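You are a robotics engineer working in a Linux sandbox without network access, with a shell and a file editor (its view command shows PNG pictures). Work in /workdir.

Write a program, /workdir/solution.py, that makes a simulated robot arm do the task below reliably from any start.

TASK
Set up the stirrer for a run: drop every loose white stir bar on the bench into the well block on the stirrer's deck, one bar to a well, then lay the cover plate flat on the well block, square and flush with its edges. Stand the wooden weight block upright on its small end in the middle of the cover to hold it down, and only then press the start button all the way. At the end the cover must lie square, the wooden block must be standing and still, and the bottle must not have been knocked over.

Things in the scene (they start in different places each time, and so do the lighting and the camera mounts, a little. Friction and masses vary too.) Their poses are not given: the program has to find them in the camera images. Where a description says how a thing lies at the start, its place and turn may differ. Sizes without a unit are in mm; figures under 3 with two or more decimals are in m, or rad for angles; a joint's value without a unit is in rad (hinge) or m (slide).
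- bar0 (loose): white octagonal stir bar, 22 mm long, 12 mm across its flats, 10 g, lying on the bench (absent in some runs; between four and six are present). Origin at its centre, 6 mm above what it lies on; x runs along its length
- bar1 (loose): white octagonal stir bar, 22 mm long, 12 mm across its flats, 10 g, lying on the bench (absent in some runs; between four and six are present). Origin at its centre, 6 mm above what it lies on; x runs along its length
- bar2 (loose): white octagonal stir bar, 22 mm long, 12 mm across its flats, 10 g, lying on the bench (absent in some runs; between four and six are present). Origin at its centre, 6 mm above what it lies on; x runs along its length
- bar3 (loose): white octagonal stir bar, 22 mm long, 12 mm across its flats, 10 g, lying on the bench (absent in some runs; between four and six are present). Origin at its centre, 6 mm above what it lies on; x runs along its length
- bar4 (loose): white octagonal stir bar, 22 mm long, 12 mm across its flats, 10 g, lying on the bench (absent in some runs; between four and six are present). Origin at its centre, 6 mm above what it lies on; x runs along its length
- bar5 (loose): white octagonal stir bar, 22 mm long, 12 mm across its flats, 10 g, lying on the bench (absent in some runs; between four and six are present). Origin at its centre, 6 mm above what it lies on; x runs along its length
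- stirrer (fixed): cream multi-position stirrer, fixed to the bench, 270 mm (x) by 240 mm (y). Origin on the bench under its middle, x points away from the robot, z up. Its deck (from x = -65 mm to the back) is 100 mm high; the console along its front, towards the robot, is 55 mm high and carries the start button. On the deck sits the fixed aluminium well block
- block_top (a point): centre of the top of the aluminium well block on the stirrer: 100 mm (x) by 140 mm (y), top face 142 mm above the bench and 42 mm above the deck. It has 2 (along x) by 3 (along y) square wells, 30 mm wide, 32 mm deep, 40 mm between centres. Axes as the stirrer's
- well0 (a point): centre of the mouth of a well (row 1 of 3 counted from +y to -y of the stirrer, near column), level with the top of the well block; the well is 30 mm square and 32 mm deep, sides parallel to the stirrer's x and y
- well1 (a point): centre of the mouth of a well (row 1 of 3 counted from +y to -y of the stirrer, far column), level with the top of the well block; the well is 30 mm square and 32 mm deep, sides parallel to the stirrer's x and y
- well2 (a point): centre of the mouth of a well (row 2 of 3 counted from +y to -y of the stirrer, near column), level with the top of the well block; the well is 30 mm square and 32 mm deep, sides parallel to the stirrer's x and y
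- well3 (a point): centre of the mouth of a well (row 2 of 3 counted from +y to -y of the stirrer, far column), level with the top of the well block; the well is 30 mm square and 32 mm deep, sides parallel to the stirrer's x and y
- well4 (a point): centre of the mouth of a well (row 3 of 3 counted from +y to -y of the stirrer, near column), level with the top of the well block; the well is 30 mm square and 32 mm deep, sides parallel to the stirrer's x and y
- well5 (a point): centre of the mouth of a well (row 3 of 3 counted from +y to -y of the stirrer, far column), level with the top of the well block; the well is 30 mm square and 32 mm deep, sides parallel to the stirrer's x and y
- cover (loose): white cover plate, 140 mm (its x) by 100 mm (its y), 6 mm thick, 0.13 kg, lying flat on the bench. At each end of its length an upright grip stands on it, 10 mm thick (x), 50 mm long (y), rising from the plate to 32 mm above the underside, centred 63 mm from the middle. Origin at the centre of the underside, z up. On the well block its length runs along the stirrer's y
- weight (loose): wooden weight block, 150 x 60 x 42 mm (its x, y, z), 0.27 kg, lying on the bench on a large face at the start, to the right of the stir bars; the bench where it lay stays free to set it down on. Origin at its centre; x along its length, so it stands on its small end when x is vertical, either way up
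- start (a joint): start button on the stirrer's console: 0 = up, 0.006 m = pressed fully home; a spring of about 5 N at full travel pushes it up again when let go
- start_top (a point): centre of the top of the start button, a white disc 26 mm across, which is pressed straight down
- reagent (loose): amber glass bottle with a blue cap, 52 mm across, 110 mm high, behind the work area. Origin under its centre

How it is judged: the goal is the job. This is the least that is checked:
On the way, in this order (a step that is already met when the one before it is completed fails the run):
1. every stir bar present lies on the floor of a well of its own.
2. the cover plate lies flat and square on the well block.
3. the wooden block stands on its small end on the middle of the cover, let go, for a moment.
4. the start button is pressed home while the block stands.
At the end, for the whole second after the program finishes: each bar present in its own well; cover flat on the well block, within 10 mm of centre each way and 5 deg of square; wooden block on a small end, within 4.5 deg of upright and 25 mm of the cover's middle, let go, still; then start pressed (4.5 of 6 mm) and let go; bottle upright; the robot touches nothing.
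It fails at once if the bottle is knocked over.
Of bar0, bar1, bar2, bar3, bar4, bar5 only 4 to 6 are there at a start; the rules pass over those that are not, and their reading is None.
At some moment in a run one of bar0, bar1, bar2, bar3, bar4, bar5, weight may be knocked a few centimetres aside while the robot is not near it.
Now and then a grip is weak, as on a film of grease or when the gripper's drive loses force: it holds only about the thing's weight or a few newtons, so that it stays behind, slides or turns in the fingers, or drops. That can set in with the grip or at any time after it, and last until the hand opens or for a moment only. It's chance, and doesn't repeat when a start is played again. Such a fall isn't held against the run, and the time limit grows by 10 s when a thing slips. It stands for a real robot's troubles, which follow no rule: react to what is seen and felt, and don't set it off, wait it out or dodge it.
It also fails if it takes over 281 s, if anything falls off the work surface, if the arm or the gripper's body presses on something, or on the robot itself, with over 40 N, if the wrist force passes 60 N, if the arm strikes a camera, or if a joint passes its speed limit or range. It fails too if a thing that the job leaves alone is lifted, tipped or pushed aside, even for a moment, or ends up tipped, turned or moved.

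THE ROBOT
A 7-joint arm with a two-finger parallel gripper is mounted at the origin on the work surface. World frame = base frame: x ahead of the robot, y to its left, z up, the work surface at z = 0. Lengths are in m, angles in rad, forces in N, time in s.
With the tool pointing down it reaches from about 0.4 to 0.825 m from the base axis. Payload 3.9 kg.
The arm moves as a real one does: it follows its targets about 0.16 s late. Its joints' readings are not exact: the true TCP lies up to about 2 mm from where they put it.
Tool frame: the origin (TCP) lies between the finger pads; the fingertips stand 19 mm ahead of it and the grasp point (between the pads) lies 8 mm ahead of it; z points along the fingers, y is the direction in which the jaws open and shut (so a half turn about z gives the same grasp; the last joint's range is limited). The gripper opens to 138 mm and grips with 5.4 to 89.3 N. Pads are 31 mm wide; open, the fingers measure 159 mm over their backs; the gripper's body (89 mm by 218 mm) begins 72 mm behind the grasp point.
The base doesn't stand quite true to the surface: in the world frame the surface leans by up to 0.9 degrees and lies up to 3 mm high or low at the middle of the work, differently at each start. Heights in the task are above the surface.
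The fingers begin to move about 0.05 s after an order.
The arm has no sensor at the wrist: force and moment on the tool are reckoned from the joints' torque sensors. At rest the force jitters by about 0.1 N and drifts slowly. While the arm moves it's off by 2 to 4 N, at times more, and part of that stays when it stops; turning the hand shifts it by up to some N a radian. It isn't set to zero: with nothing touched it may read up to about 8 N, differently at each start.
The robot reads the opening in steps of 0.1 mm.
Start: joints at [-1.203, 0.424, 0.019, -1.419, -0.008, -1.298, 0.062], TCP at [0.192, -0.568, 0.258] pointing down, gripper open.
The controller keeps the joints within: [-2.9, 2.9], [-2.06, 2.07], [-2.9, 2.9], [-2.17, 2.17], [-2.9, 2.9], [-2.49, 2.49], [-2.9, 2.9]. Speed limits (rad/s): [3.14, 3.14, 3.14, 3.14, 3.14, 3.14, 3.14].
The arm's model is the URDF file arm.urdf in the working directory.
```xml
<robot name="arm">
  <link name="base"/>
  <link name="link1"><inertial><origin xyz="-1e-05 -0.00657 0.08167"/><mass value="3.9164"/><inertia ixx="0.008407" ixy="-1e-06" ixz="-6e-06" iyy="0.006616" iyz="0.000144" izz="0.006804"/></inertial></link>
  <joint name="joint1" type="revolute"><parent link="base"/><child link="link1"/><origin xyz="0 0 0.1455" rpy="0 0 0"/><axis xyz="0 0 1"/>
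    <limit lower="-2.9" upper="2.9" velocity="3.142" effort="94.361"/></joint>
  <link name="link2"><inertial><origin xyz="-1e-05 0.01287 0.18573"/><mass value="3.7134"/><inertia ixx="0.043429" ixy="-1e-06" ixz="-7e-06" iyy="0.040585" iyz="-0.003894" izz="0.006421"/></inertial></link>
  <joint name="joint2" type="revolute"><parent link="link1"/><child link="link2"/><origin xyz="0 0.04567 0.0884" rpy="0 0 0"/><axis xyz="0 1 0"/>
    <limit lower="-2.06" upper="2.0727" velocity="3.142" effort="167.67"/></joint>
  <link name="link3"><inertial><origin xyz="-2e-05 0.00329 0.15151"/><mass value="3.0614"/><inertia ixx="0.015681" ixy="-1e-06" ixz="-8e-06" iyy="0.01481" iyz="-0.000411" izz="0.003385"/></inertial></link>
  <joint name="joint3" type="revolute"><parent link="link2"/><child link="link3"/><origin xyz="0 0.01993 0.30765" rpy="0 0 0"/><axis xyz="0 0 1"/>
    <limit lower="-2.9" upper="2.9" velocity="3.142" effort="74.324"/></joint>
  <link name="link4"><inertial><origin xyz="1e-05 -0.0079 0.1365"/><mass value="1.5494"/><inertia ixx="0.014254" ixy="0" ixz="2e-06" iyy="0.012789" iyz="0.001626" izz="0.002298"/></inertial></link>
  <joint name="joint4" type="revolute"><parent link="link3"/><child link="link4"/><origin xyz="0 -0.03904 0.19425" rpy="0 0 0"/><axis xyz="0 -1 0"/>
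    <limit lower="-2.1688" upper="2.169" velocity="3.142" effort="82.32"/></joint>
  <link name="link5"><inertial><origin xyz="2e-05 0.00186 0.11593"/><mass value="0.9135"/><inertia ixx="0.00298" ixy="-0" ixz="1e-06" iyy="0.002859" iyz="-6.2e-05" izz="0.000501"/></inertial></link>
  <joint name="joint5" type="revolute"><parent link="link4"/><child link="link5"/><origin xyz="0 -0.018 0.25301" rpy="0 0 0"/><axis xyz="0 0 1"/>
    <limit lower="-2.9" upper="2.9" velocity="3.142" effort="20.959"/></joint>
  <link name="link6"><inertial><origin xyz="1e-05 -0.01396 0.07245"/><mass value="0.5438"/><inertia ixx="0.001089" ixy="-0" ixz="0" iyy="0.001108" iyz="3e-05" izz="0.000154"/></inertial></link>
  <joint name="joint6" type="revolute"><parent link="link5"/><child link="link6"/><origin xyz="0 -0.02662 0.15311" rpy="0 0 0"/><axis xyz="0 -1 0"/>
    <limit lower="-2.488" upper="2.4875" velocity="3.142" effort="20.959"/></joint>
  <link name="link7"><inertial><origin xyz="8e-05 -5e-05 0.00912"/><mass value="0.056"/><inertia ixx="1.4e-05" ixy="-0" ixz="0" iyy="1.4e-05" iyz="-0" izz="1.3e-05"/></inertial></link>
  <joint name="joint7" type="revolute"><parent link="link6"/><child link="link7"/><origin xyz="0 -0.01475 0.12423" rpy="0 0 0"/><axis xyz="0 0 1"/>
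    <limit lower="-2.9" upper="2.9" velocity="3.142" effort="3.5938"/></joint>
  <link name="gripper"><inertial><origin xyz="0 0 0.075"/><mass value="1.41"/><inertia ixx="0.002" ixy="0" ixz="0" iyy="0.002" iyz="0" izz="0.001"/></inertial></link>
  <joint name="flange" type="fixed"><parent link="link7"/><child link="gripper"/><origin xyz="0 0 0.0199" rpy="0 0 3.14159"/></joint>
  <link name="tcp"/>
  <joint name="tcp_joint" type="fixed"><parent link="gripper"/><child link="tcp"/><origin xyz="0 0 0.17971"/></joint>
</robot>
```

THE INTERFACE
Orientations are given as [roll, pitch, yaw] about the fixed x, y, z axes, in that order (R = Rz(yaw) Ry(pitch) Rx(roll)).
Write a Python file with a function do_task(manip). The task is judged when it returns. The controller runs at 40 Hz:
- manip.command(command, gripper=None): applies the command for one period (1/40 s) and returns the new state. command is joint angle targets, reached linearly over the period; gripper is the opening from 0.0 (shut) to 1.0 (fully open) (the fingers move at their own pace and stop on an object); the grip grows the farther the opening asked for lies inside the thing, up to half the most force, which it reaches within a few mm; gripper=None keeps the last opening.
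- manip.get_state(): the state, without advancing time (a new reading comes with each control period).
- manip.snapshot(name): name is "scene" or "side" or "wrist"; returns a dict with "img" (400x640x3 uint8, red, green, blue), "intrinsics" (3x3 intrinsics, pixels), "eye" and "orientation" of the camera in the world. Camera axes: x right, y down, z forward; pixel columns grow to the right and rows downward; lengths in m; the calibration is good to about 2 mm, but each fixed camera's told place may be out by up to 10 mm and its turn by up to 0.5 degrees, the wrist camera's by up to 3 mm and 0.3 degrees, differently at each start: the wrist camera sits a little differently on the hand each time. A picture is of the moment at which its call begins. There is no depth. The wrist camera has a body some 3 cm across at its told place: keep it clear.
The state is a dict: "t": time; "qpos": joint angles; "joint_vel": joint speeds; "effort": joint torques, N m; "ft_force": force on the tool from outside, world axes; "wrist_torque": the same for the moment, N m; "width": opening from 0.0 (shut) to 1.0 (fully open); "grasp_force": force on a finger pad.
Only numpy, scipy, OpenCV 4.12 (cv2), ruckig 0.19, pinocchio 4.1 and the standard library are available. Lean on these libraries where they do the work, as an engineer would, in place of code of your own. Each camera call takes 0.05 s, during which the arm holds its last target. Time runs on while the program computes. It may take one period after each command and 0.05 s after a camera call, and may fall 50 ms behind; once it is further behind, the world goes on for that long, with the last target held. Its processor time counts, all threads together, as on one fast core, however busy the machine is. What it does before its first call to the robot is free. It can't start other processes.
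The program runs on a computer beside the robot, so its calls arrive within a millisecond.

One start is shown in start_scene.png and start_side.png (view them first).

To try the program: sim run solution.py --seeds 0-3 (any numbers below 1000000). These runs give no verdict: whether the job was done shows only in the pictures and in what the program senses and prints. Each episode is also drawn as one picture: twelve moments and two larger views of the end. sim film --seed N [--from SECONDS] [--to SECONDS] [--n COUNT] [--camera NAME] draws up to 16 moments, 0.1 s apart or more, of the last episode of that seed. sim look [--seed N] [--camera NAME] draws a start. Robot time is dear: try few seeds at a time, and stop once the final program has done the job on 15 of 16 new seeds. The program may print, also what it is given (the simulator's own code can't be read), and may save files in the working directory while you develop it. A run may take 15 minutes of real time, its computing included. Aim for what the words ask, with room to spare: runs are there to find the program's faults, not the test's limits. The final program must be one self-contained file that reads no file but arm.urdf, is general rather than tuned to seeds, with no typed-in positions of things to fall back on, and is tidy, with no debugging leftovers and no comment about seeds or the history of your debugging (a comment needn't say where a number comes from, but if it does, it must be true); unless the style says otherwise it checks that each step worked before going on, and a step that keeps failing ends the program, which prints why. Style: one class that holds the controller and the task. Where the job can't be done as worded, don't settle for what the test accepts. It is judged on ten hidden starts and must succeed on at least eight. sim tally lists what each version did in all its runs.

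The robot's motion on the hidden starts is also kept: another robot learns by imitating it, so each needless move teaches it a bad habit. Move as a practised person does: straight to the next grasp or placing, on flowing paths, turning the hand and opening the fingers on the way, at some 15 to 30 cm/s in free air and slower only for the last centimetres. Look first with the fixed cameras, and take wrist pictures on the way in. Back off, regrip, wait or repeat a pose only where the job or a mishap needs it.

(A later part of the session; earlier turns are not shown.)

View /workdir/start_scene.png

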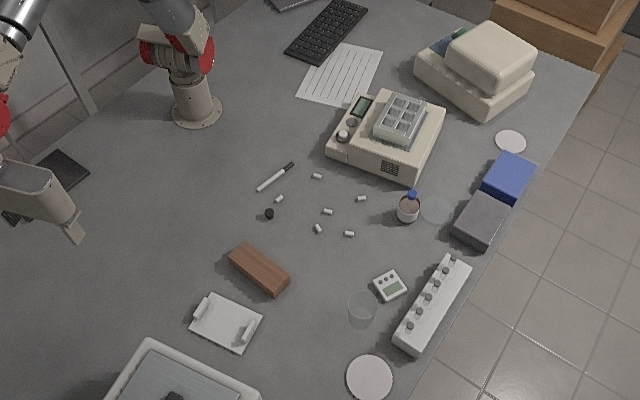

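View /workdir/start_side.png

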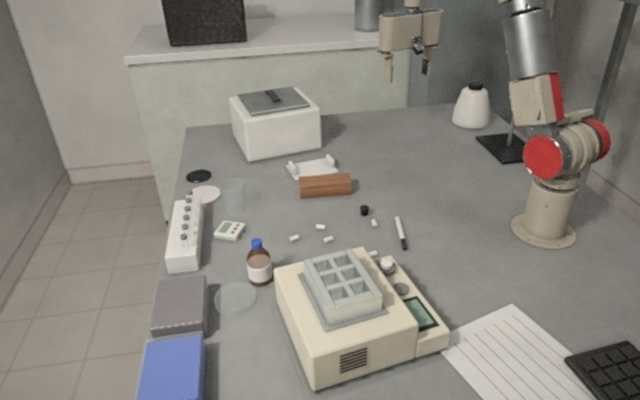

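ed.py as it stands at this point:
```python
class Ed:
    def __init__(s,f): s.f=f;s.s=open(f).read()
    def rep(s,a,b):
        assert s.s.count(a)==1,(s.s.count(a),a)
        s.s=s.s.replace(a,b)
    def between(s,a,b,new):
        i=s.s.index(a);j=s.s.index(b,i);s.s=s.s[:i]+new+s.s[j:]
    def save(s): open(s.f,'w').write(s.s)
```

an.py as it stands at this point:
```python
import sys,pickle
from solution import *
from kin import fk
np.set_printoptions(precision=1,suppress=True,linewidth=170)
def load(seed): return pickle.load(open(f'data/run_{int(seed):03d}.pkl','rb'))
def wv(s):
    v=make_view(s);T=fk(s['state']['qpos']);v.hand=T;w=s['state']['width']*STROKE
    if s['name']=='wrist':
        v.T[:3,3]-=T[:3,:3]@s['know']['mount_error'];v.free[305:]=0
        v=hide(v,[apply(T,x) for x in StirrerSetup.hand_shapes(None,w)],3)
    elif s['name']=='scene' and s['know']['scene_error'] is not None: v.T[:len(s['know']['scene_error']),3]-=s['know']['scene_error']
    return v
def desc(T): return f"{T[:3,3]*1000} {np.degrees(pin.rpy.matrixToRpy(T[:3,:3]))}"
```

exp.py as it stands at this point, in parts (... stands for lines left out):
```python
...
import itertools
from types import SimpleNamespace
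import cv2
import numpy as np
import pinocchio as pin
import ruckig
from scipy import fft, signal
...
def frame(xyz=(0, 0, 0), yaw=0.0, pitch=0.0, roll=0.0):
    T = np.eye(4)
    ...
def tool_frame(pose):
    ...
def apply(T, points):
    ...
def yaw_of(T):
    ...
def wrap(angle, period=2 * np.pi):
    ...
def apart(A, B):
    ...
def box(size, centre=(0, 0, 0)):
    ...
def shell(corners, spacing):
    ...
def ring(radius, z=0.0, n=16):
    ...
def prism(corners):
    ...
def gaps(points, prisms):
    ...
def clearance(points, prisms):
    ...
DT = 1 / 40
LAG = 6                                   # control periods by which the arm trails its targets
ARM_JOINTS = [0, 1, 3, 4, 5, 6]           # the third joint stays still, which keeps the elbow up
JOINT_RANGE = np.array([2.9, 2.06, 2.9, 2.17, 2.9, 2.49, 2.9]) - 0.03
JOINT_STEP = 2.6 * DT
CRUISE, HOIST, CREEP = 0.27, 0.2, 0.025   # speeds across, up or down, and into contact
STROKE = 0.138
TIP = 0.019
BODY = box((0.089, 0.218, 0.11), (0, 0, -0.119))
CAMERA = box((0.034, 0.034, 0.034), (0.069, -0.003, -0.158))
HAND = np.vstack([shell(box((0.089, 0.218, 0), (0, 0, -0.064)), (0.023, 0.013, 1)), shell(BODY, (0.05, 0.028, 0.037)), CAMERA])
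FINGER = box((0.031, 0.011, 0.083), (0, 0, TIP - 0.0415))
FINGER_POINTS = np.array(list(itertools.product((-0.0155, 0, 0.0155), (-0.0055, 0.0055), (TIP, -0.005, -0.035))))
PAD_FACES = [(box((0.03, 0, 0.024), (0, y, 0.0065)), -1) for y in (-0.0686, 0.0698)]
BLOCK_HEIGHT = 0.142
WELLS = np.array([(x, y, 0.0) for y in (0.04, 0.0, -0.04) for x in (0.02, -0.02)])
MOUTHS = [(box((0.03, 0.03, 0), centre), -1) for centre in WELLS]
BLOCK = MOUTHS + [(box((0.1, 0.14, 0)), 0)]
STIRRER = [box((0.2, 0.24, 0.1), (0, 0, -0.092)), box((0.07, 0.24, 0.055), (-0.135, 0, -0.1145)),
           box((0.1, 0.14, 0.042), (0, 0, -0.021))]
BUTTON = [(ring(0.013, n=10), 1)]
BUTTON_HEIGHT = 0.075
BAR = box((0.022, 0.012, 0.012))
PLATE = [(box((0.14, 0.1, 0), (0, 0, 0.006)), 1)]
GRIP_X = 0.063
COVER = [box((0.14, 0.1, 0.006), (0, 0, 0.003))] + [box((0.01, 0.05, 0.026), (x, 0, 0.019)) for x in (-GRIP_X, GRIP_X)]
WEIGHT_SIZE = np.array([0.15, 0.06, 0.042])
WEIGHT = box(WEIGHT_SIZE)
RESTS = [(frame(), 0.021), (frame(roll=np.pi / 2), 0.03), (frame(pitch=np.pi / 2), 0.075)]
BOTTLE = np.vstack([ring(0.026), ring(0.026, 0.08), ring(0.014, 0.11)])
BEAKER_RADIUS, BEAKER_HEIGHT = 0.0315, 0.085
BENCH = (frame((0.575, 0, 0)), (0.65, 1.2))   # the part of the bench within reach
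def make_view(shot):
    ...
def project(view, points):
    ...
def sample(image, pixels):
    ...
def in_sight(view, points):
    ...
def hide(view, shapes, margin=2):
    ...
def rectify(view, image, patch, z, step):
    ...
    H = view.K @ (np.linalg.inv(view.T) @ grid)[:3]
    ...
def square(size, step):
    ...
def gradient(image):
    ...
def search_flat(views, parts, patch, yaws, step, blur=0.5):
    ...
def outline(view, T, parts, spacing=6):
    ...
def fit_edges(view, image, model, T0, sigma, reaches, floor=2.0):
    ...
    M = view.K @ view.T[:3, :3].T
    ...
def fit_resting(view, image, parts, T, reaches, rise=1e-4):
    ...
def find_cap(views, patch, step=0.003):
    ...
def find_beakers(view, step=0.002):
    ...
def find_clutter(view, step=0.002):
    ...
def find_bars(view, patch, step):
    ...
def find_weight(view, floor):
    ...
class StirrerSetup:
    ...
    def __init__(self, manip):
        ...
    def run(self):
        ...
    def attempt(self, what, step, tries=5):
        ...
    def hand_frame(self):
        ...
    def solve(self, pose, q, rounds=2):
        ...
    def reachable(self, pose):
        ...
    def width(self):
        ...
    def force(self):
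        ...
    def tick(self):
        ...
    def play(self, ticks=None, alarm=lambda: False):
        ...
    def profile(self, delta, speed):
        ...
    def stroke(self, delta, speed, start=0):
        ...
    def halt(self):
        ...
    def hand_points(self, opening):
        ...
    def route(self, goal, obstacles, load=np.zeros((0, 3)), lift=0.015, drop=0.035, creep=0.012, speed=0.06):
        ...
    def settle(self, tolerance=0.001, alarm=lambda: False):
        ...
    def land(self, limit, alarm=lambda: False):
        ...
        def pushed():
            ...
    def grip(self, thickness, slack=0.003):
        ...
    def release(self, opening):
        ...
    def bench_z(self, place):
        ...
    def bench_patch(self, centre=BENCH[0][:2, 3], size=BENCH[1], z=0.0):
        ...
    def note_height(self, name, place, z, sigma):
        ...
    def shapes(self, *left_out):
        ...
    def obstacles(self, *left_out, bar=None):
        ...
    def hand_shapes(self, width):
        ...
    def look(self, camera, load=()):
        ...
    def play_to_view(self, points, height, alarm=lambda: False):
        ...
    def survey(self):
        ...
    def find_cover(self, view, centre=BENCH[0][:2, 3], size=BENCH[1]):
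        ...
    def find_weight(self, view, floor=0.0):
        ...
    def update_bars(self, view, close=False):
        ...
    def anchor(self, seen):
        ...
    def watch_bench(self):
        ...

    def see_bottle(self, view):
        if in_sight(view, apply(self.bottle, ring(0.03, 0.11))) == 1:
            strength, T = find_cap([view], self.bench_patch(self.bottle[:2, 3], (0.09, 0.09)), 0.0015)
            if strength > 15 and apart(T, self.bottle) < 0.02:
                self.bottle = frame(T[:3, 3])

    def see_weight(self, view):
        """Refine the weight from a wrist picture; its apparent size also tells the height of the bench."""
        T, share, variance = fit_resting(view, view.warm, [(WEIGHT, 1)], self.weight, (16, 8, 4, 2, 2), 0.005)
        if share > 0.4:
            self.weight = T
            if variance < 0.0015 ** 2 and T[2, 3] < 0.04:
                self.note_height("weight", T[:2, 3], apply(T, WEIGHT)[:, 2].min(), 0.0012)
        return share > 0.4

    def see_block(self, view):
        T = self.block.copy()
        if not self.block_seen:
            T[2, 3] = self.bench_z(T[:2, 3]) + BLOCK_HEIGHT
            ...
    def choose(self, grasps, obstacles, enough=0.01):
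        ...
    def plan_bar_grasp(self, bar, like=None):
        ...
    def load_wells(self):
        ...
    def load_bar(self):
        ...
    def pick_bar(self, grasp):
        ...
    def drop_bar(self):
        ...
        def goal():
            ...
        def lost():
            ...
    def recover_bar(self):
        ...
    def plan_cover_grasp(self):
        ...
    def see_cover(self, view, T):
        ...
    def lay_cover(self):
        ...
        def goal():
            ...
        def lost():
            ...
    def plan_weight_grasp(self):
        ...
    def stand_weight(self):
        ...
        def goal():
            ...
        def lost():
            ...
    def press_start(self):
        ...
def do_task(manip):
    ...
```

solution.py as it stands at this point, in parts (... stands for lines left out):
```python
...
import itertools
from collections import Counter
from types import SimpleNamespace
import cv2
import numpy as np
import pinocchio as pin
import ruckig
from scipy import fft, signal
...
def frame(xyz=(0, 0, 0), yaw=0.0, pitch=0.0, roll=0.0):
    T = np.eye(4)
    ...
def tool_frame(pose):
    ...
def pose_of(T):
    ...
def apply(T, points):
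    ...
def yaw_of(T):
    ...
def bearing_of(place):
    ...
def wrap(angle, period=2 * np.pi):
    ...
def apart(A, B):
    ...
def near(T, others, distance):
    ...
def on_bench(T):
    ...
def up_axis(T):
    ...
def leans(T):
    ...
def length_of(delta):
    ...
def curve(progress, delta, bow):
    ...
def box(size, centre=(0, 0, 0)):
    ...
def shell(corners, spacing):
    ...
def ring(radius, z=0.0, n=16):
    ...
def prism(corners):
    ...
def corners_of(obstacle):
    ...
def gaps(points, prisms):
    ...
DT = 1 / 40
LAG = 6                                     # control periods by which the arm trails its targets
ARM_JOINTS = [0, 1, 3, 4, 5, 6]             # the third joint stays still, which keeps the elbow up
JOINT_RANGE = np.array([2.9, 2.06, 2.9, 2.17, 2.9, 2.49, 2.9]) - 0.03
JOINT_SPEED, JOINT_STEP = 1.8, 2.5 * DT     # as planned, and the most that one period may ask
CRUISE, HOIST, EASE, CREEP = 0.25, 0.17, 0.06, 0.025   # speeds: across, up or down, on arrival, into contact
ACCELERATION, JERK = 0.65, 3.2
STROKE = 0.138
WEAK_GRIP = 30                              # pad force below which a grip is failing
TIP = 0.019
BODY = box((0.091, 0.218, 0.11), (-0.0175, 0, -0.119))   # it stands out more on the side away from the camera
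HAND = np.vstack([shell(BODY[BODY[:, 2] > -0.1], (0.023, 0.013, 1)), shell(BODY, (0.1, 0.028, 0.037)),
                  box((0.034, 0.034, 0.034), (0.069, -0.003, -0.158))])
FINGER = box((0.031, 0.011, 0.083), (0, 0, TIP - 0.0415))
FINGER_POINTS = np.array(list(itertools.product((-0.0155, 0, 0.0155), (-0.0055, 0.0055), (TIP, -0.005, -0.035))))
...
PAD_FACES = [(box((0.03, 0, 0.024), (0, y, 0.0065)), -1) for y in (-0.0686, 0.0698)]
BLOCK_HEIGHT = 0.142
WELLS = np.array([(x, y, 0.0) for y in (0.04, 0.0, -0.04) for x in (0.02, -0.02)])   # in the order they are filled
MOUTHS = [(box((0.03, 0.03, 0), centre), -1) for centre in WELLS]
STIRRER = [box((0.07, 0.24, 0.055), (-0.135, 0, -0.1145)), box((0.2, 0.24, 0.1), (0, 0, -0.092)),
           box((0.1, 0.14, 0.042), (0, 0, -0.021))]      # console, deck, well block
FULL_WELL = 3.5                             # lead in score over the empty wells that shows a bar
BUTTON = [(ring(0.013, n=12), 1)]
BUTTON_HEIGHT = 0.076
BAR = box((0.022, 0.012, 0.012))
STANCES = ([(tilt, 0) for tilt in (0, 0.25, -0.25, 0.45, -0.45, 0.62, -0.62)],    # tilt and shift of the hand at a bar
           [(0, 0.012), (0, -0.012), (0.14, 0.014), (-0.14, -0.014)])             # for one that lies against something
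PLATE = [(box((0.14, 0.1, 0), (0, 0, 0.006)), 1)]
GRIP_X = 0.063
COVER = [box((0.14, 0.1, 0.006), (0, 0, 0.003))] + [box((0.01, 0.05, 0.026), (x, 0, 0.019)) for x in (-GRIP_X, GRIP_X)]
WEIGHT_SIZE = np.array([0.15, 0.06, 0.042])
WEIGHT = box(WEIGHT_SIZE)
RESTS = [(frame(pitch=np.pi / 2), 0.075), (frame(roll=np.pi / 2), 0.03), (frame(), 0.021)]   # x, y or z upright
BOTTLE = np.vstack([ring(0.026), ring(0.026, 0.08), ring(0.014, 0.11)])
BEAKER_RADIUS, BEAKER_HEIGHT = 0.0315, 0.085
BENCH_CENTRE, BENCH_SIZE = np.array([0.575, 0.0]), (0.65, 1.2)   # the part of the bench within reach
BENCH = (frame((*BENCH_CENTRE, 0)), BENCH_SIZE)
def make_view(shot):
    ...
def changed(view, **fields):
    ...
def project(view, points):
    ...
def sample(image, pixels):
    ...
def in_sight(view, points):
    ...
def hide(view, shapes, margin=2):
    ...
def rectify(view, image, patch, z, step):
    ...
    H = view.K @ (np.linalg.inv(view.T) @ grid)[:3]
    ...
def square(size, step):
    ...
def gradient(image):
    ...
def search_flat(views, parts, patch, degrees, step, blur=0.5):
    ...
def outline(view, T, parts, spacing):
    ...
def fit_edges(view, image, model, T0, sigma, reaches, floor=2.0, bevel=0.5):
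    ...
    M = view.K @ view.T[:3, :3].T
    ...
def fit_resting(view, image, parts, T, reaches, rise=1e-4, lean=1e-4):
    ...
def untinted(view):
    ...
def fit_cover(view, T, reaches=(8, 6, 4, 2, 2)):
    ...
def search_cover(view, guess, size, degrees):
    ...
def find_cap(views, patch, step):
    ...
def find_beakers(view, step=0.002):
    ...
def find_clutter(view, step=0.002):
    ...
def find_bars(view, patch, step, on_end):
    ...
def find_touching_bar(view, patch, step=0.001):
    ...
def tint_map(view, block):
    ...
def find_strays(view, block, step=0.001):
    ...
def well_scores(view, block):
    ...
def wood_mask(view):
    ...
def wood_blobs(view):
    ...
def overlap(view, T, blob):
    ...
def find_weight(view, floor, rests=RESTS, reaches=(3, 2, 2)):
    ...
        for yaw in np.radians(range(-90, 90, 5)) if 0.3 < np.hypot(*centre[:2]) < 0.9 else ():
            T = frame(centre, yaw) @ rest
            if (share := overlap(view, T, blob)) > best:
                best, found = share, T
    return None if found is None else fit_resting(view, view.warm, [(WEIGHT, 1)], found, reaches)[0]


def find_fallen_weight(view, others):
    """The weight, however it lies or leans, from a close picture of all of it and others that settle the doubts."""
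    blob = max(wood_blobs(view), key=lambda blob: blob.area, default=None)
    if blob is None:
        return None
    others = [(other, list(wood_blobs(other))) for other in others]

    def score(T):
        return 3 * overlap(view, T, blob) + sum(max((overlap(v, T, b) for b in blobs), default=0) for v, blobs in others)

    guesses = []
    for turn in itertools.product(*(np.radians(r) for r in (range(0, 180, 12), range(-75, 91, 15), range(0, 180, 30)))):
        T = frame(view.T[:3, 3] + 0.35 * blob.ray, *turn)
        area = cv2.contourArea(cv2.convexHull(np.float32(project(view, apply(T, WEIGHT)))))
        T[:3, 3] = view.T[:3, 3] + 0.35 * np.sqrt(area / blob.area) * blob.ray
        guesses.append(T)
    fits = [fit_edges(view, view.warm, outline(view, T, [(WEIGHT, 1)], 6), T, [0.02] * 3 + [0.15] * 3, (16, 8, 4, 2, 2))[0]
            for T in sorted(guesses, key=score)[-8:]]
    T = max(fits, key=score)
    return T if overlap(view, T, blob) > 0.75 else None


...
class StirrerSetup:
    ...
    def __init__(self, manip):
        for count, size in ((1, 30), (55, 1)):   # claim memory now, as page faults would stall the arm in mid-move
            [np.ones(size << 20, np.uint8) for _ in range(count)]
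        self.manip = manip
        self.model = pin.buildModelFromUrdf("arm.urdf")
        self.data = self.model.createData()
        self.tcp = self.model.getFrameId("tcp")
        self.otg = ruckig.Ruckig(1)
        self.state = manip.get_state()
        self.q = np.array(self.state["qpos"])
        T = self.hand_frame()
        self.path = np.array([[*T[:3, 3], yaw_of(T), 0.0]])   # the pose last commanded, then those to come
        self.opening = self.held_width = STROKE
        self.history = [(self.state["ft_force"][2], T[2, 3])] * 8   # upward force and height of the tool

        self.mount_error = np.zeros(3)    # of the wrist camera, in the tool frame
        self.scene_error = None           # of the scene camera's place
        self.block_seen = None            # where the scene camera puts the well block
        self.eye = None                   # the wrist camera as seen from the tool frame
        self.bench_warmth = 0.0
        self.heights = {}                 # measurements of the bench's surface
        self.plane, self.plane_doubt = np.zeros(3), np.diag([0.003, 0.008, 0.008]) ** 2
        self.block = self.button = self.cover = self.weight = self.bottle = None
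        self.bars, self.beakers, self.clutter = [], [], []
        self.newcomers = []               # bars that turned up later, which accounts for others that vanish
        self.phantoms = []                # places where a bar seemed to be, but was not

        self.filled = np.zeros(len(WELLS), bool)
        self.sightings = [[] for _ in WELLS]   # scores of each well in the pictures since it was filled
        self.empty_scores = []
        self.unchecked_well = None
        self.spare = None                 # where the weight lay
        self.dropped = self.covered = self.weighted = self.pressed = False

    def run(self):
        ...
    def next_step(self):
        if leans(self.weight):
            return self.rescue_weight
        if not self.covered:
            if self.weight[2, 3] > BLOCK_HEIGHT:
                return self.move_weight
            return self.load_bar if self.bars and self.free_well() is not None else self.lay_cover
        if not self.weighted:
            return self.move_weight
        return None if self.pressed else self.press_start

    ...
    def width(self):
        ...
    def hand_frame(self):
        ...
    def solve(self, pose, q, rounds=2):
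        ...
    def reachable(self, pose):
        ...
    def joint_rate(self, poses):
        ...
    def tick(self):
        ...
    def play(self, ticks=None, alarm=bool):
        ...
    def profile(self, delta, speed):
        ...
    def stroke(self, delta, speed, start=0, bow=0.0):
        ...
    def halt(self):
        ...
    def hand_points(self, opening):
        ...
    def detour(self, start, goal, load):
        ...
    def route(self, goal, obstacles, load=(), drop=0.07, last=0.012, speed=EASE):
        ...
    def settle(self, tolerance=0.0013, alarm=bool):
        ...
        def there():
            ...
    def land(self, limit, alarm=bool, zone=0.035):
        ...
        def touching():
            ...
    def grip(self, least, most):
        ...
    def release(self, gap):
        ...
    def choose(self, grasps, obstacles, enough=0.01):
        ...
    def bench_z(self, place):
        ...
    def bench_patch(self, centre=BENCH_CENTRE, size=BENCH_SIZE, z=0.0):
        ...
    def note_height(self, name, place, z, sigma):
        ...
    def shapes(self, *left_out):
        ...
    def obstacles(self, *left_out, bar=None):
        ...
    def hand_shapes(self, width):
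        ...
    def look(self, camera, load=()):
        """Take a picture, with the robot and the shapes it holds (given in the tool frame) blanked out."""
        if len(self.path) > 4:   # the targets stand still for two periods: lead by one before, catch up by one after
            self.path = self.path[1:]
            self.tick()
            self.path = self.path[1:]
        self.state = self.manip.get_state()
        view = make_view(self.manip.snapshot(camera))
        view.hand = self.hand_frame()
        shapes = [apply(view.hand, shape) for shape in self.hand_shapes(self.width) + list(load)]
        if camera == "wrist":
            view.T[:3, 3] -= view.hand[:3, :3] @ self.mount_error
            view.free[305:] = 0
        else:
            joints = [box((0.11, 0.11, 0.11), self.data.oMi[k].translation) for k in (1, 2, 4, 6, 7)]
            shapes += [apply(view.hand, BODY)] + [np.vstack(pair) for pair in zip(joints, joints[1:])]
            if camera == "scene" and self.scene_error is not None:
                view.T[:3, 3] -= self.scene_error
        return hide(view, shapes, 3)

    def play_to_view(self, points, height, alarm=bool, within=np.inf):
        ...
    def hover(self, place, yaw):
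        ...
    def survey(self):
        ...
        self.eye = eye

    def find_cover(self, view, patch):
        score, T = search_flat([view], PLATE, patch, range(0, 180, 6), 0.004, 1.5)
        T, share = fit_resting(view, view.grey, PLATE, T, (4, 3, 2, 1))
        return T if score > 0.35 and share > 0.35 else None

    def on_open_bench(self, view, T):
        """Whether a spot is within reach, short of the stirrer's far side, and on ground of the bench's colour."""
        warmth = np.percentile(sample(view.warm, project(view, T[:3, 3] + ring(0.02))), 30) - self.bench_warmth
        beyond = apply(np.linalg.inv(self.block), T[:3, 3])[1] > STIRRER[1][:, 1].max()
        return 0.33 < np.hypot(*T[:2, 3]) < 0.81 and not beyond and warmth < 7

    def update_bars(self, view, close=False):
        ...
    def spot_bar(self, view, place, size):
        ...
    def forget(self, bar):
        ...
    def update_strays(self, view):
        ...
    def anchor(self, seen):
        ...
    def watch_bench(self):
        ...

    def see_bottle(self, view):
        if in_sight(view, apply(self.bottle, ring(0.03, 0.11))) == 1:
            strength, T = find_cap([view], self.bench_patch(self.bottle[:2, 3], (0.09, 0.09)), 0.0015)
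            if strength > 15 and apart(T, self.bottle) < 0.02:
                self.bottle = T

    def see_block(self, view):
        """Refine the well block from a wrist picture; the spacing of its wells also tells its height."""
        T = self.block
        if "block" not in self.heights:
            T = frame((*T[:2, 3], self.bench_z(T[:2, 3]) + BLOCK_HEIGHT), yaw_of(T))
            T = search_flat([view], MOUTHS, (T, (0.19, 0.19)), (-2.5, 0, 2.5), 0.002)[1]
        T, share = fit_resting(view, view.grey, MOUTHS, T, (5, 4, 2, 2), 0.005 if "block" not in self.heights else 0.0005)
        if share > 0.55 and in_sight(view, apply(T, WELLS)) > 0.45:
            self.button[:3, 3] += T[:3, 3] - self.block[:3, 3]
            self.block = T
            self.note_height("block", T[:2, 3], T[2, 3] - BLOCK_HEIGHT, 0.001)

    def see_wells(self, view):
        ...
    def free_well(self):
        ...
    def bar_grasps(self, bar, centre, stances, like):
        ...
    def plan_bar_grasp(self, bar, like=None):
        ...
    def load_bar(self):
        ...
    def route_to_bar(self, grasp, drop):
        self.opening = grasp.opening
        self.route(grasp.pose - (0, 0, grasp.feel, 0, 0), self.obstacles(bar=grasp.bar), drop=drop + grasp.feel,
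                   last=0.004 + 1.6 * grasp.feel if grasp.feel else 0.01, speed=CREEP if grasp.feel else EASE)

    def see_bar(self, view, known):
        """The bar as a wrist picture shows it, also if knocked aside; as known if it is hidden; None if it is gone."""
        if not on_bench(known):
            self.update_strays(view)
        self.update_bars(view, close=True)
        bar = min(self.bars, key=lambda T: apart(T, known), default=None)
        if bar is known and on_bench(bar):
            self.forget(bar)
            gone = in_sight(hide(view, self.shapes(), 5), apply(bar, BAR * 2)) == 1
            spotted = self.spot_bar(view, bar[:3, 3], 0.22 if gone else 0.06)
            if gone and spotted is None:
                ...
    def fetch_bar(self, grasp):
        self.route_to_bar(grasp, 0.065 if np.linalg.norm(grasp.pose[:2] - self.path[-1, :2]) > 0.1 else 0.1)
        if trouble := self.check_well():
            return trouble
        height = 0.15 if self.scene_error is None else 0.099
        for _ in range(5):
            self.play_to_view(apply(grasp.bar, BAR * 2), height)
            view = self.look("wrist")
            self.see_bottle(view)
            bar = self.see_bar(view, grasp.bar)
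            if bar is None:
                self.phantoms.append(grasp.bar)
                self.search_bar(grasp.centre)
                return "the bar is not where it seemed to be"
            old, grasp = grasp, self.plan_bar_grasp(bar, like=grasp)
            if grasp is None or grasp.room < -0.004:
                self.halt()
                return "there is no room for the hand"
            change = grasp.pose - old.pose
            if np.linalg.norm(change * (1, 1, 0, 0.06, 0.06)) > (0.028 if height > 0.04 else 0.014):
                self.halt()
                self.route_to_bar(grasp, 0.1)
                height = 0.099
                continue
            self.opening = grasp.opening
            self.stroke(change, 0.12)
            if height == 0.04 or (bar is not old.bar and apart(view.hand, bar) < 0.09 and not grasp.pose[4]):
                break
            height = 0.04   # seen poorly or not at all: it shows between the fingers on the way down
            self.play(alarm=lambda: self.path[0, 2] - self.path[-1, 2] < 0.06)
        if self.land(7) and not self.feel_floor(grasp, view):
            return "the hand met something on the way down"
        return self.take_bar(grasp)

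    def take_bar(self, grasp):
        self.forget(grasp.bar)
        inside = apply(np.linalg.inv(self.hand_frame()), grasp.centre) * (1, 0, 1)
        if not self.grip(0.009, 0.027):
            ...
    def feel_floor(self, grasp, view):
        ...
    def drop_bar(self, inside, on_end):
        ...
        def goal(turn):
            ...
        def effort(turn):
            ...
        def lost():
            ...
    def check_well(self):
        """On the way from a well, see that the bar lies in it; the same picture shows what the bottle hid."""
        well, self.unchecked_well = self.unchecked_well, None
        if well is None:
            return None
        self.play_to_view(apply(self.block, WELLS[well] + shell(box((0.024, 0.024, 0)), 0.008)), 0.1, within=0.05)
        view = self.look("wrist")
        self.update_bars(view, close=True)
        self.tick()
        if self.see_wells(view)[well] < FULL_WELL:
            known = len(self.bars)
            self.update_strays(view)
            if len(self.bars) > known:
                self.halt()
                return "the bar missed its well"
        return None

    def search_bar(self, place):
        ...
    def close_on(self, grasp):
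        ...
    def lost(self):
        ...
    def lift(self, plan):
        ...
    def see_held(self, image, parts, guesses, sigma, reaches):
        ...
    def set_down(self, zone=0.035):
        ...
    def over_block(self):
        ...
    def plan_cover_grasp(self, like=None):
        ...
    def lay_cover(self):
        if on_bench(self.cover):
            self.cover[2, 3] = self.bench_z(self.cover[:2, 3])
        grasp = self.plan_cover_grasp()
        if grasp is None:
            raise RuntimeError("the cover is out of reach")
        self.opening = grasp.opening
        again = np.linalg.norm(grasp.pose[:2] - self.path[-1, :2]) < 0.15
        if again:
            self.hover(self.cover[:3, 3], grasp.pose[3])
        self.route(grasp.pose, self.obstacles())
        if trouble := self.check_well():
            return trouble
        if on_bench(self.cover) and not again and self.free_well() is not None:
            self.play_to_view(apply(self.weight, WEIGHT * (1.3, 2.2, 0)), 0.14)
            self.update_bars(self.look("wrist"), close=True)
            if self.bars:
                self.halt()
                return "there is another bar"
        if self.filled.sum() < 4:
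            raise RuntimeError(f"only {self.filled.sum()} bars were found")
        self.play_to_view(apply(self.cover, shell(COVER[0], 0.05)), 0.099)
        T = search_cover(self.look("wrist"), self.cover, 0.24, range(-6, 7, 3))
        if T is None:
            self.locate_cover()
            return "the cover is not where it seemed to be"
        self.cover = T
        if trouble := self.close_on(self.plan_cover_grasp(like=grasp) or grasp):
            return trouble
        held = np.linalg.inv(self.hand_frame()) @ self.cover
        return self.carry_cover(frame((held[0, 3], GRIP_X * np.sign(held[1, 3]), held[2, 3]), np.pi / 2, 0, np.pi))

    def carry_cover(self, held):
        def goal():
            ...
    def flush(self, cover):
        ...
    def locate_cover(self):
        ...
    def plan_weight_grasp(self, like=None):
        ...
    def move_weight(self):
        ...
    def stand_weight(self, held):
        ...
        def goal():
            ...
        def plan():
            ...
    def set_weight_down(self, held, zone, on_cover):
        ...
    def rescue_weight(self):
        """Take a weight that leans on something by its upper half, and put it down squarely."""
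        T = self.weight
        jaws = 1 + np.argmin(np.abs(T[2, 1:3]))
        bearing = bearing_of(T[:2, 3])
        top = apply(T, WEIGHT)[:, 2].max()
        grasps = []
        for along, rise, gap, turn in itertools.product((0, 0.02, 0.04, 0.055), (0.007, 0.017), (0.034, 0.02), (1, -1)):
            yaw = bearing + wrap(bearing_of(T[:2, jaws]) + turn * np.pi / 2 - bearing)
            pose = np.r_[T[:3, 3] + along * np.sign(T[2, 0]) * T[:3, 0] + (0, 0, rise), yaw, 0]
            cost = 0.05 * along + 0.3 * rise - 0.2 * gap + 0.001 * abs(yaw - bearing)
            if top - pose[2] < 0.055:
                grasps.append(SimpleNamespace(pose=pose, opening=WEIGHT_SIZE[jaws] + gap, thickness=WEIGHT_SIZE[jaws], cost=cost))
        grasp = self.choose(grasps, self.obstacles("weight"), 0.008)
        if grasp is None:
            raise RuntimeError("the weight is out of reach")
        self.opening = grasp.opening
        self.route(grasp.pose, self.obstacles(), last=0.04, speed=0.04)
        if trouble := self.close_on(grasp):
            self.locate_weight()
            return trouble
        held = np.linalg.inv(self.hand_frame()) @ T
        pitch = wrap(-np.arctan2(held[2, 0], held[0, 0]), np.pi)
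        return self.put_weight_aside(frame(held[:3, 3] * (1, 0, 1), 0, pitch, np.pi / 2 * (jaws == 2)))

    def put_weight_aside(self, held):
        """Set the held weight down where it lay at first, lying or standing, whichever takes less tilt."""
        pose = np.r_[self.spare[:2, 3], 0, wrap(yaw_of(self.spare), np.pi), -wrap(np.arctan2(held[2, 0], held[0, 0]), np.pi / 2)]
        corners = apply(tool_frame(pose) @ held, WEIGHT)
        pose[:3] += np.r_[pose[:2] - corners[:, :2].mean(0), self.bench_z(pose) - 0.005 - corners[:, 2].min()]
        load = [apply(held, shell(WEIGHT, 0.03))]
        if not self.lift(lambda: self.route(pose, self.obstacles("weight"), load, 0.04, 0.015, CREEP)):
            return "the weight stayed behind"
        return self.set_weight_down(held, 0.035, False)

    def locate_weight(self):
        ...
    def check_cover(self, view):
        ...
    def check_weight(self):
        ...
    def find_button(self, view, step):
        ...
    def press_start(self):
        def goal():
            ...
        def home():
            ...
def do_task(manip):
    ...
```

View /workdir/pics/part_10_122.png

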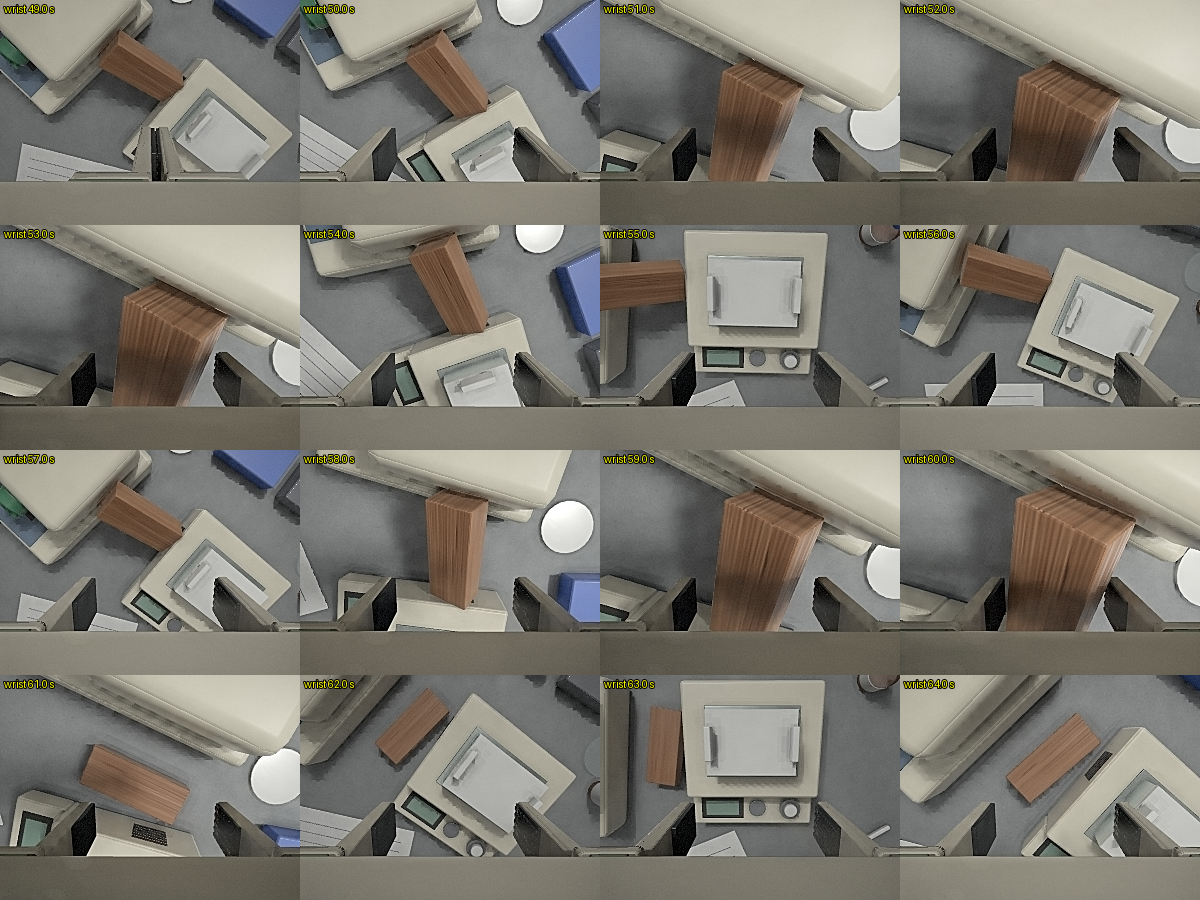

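```bash
cd /workdir && cat > e1.py <<'E'
from ed import Ed
e=Ed('tail.py')
e.rep('''    def see_block(self, view):''','''    def see_weight(self, view):
        """Follow the weight across the bench, if a wrist picture shows wood beside where it should lie."""
        view = hide(view, [apply(self.bottle, BOTTLE)], 6)
        if np.count_nonzero(wood_mask(hide(view, [apply(self.weight, WEIGHT + 0.005 * np.sign(WEIGHT))]))) > 150:
            T = search_weight(view, self.weight)
            self.weight = self.weight if T is None else T

    def see_block(self, view):''')
e.rep('''            self.see_bottle(view)
''','''            self.see_bottle(view)
            self.see_weight(view)
''')
e.rep('''            self.update_bars(self.look("wrist"), close=True)
            if self.bars:''','''            view = self.look("wrist")
            self.see_weight(view)
            self.update_bars(view, close=True)
            if self.bars:''')
e.rep('''        T = search_cover(self.look("wrist"), self.cover, 0.24, range(-6, 7, 3))
''','''        view = self.look("wrist")
        self.see_weight(view)
        T = search_cover(view, self.cover, 0.24, range(-6, 7, 3))
''')
e.rep('''    def on_open_bench(self, view, T):''','''    def beyond_stirrer(self, T):
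        """Whether a thing is past the stirrer's far side, where other instruments leave the hand no room."""
        return apply(np.linalg.inv(self.block), T[:3, 3])[1] > STIRRER[1][:, 1].max()

    def on_open_bench(self, view, T):''')
e.rep('''        beyond = apply(np.linalg.inv(self.block), T[:3, 3])[1] > STIRRER[1][:, 1].max()
        return 0.33 < np.hypot(*T[:2, 3]) < 0.81 and not beyond and warmth < 7''','''        return 0.33 < np.hypot(*T[:2, 3]) < 0.81 and not self.beyond_stirrer(T) and warmth < 7''')
e.rep('''        if leans(self.weight):
            return self.rescue_weight
''','''        if self.beyond_stirrer(self.weight) and self.weight[2, 3] < 0.06:
            raise RuntimeError("the weight has fallen behind the stirrer")
        if leans(self.weight):
            return self.rescue_weight
''')
e.save()
e=Ed('head.py')
e.rep('''def find_fallen_weight(view, others):''','''def search_weight(view, guess):
    """The weight in a wrist picture that shows part of it, if it lies near the given frame and on the same face."""
    level = frame(guess[:3, 3])
    turn = np.linalg.inv(level) @ guess
    corners = apply(turn, WEIGHT)
    wood = changed(view, white=np.float32(wood_mask(view)) * 100)
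    T = search_flat([wood], [(corners[corners[:, 2] > 0], 1)], (level, (0.3, 0.3)), range(-30, 31, 10), 0.005, 1.0)[1]
    T, share = fit_resting(view, view.warm, [(WEIGHT, 1)], T @ turn, (24, 16, 8, 4, 2))
    return T if share > 0.6 else None


def find_fallen_weight(view, others):''')
e.save()
E
python e1.py && cat head.py tail.py > solution.py && cat > b40.py <<'E'
from an import *
import time
rng=np.random.default_rng(0)
n=0;trig=0;res=[]
for seed in list(range(100,124)):
    r=load(seed)
    for s in r['shots']:
        if s['name']!='wrist' or s['who'] not in('fetch_bar','lay_cover'): continue
        k=s['know'];v=wv(s);W=k['weight']
        if W[2,3]>.05: continue
        v=hide(v,[apply(k['bottle'],BOTTLE)],6)
        cnt=lambda W:np.count_nonzero(wood_mask(hide(v,[apply(W,WEIGHT+0.005*np.sign(WEIGHT))])))
        c=cnt(W);n+=1
        if c>150:
            T=search_weight(v,W);print(seed,round(s['state']['t'],1),'trigger',c,None if T is None else (desc(np.linalg.inv(W)@T),cnt(T)), 'sight',in_sight(v,apply(W,shell(WEIGHT,.02))).round(2))
            continue
        a=rng.uniform(0,6.28);G=W@frame((0,0,0),rng.uniform(-.35,.35));G[:2,3]+=rng.uniform(.025,.045)*np.array([np.cos(a),np.sin(a)])
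        sight=in_sight(v,apply(W,shell(WEIGHT,.02)))
        if sight>0.05:
            if cnt(G)>150:
                t=time.process_time();T=search_weight(v,G);t=time.process_time()-t
                res.append((sight,-1 if T is None else np.abs(apply(T,WEIGHT)-apply(W,WEIGHT)).max()*1000,t*1000, -1 if T is None else cnt(T)))
            else: res.append((sight,-2,0,0))
res=np.array(res);print(n)
for lo,hi in((0,.2),(.2,.4),(.4,.6),(.6,.8),(.8,1.01)):
    x=res[(res[:,0]>=lo)&(res[:,0]<hi)];print(lo,len(x),'notrig',(x[:,1]==-2).sum(),'none',(x[:,1]==-1).sum(),'good',((x[:,1]>=0)&(x[:,1]<8)).sum(),'bad',x[x[:,1]>=8][:,[1,3]].tolist(),'ms',x[:,2].max())
E
OPENBLAS_NUM_THREADS=1 python b40.py
```

```text
106 24.4 trigger 186 None sight 0.0
114 2.2 trigger 1929 ('[  3.3 -19.7  -0. ] [ 0.  0. -0.]', np.int64(0)) sight 0.57
115 2.1 trigger 601 ('[-4.8 11.7  0. ] [ 0.  -0.  -0.1]', np.int64(0)) sight 0.34
Traceback (most recent call last):
  File "/workdir/b40.py", line 6, in <module>
    r=load(seed)
  File "/workdir/an.py", line 5, in load
    def load(seed): return pickle.load(open(f'data/run_{int(seed):03d}.pkl','rb'))
                           ~~~~~~~~~~~^^^^^^^^^^^^^^^^^^^^^^^^^^^^^^^^^^^^^^^^^^^^
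_pickle.UnpicklingError: pickle data was truncated
```

```bash
cd /workdir && sed -i 's/    r=load(seed)/    try: r=load(seed)\n    except Exception: continue/' b40.py && OPENBLAS_NUM_THREADS=1 python b40.py; df -h . | tail -1
```

```text
106 24.4 trigger 186 None sight 0.0
114 2.2 trigger 1929 ('[  3.3 -19.7  -0. ] [ 0.  0. -0.]', np.int64(0)) sight 0.57
115 2.1 trigger 601 ('[-4.8 11.7  0. ] [ 0.  -0.  -0.1]', np.int64(0)) sight 0.34
207
0 31 notrig 15 none 15 good 1 bad [] ms 13.64677599999986
0.2 23 notrig 8 none 9 good 3 bad [[39.02501106420786, 181.0], [9.952107543453437, 0.0], [8.743592880680175, 0.0]] ms 13.664708999999942
0.4 15 notrig 3 none 2 good 9 bad [[9.564759528301714, 0.0]] ms 13.535375000000016
0.6 19 notrig 0 none 2 good 15 bad [[13.42799564590258, 0.0], [11.526628896560032, 0.0]] ms 15.3287740000001
0.8 17 notrig 0 none 2 good 12 bad [[12.438262351798846, 0.0], [9.025433645867276, 0.0], [10.51529659752598, 0.0]] ms 15.199101999999964
/dev/vda        252G  3.8G   78G   5% /
```

```bash
cd /workdir && cat > e1.py <<'E'
from ed import Ed
e=Ed('tail.py')
e.between('''    def see_weight(self, view):''','''    def see_block(self, view):''','''    def see_weight(self, view):
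        """Follow the weight across the bench, if a wrist picture shows wood beside where it should lie."""
        view = hide(view, [apply(self.bottle, BOTTLE)], 6)
        wood = wood_mask(view)

        def misfit(T):
            """Pixels of wood well outside the weight's silhouette, and of anything else well inside it."""
            outside, around = (hide(view, [apply(T, box(WEIGHT_SIZE + grow))]).free for grow in (0.01, -0.014))
            return np.count_nonzero(wood & outside), np.count_nonzero((view.free - around) & (1 - wood))

        before = misfit(self.weight)
        if before[0] > 150:
            T = search_weight(view, self.weight)
            if sum(misfit(T)) < sum(before) / 4:
                self.weight = T

''')
e.rep('''            self.see_bottle(view)
            self.see_weight(view)
            bar = self.see_bar(view, grasp.bar)
''','''            bar = self.see_bar(view, grasp.bar)
            self.see_bottle(view)
            self.see_weight(view)
''')
e.between('''        self.opening = grasp.opening
        self.route(grasp.pose, self.obstacles(), last=0.04, speed=0.04)''','''    def put_weight_aside''','''        self.opening = grasp.opening
        self.route(grasp.pose, self.obstacles(), last=0.04, speed=0.04)
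        self.land(8, zone=0.05)
        held = np.linalg.inv(self.hand_frame()) @ T
        if self.grip(0.039, 0.075):   # wedged on its edge it is taken across the corners, and turns square once it is free
            self.stroke((0, 0, 0.03), EASE)
            self.settle()
        if not self.grip(0.039, 0.075):
            self.release(0.06)
            self.locate_weight()
            return "the fingers missed the weight"
        pitch = wrap(-np.arctan2(held[2, 0], held[0, 0]), np.pi)
        return self.put_weight_aside(frame(held[:3, 3] * (1, 0, 1), 0, pitch, np.pi / 2 * (self.width < 0.05)))

''')
e.rep('''grasps.append(SimpleNamespace(pose=pose, opening=WEIGHT_SIZE[jaws] + gap, thickness=WEIGHT_SIZE[jaws], cost=cost))''','''grasps.append(SimpleNamespace(pose=pose, opening=WEIGHT_SIZE[jaws] + gap, cost=cost))''')
e.rep('self.bench_z(pose) - 0.005 - corners','self.bench_z(pose) - 0.015 - corners')
e.rep('load, 0.04, 0.015, CREEP)):','load, 0.06, 0.045, CREEP)):')
e.rep('return self.set_weight_down(held, 0.035, False)','return self.set_weight_down(held, 0.06, False)')
e.save()
e=Ed('head.py')
e.rep('''    T, share = fit_resting(view, view.warm, [(WEIGHT, 1)], T @ turn, (24, 16, 8, 4, 2))
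    return T if share > 0.6 else None
''','''    return fit_resting(view, view.warm, [(WEIGHT, 1)], T @ turn, (24, 16, 8, 4, 2))[0]
''')
e.rep('''"""The weight in a wrist picture that shows part of it, if it lies near the given frame and on the same face."""''','''"""The likeliest frame of the weight near a given one, from a wrist picture that shows part of it."""''')
e.save()
E
python e1.py && cat head.py tail.py > solution.py && grep -n "def see_block" tail.py; grep -n "def put_weight_aside" tail.py; cat > b40.py <<'E'
from an import *
import time
rng=np.random.default_rng(0)
res=[]
for seed in list(range(100,124)):
    try: r=load(seed)
    except Exception: continue
    for s in r['shots']:
        if s['name']!='wrist' or s['who'] not in('fetch_bar','lay_cover') or s['know']['scene_error'] is None: continue
        k=s['know'];v=wv(s);W=k['weight']
        if W[2,3]>.05: continue
        me=SimpleNamespace(bottle=k['bottle'],weight=W);StirrerSetup.see_weight(me,v)
        if me.weight is not W: print(seed,s['state']['t'],'moved',desc(np.linalg.inv(W)@me.weight))
        sight=in_sight(v,apply(W,shell(WEIGHT,.02)))
        for _ in range(3):
          a=rng.uniform(0,6.28);G=W@frame((0,0,0),rng.uniform(-.35,.35));G[:2,3]+=rng.uniform(.025,.045)*np.array([np.cos(a),np.sin(a)])
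          if sight>0.05:
            me.weight=G;t=time.process_time();StirrerSetup.see_weight(me,v);t=time.process_time()-t
            res.append((sight,-1 if me.weight is G else np.abs(apply(me.weight,WEIGHT)-apply(W,WEIGHT)).max()*1000,t*1000))
res=np.array(res)
for lo,hi in((0,.2),(.2,.4),(.4,.6),(.6,.8),(.8,1.01)):
    x=res[(res[:,0]>=lo)&(res[:,0]<hi)];print(lo,len(x),'kept',(x[:,1]==-1).sum(),'good',((x[:,1]>=0)&(x[:,1]<8)).sum(),'bad',x[x[:,1]>=8][:,1].round(),'ms',x[:,2].max())
E
OPENBLAS_NUM_THREADS=1 python b40.py
```

```text
466:    def see_block(self, view):
1011:    def put_weight_aside(self, held):
0 78 kept 55 good 16 bad [23. 29. 15. 16.  9.  9. 12.] ms 25.655044000000515
0.2 72 kept 40 good 24 bad [15. 22. 22. 15.  9.  9.  9.  8.] ms 24.37966399999958
0.4 39 kept 15 good 20 bad [21. 16. 14. 15.] ms 24.300316000000045
0.6 42 kept 5 good 37 bad [] ms 21.393868000000538
0.8 42 kept 0 good 42 bad [] ms 19.08445900000011
```

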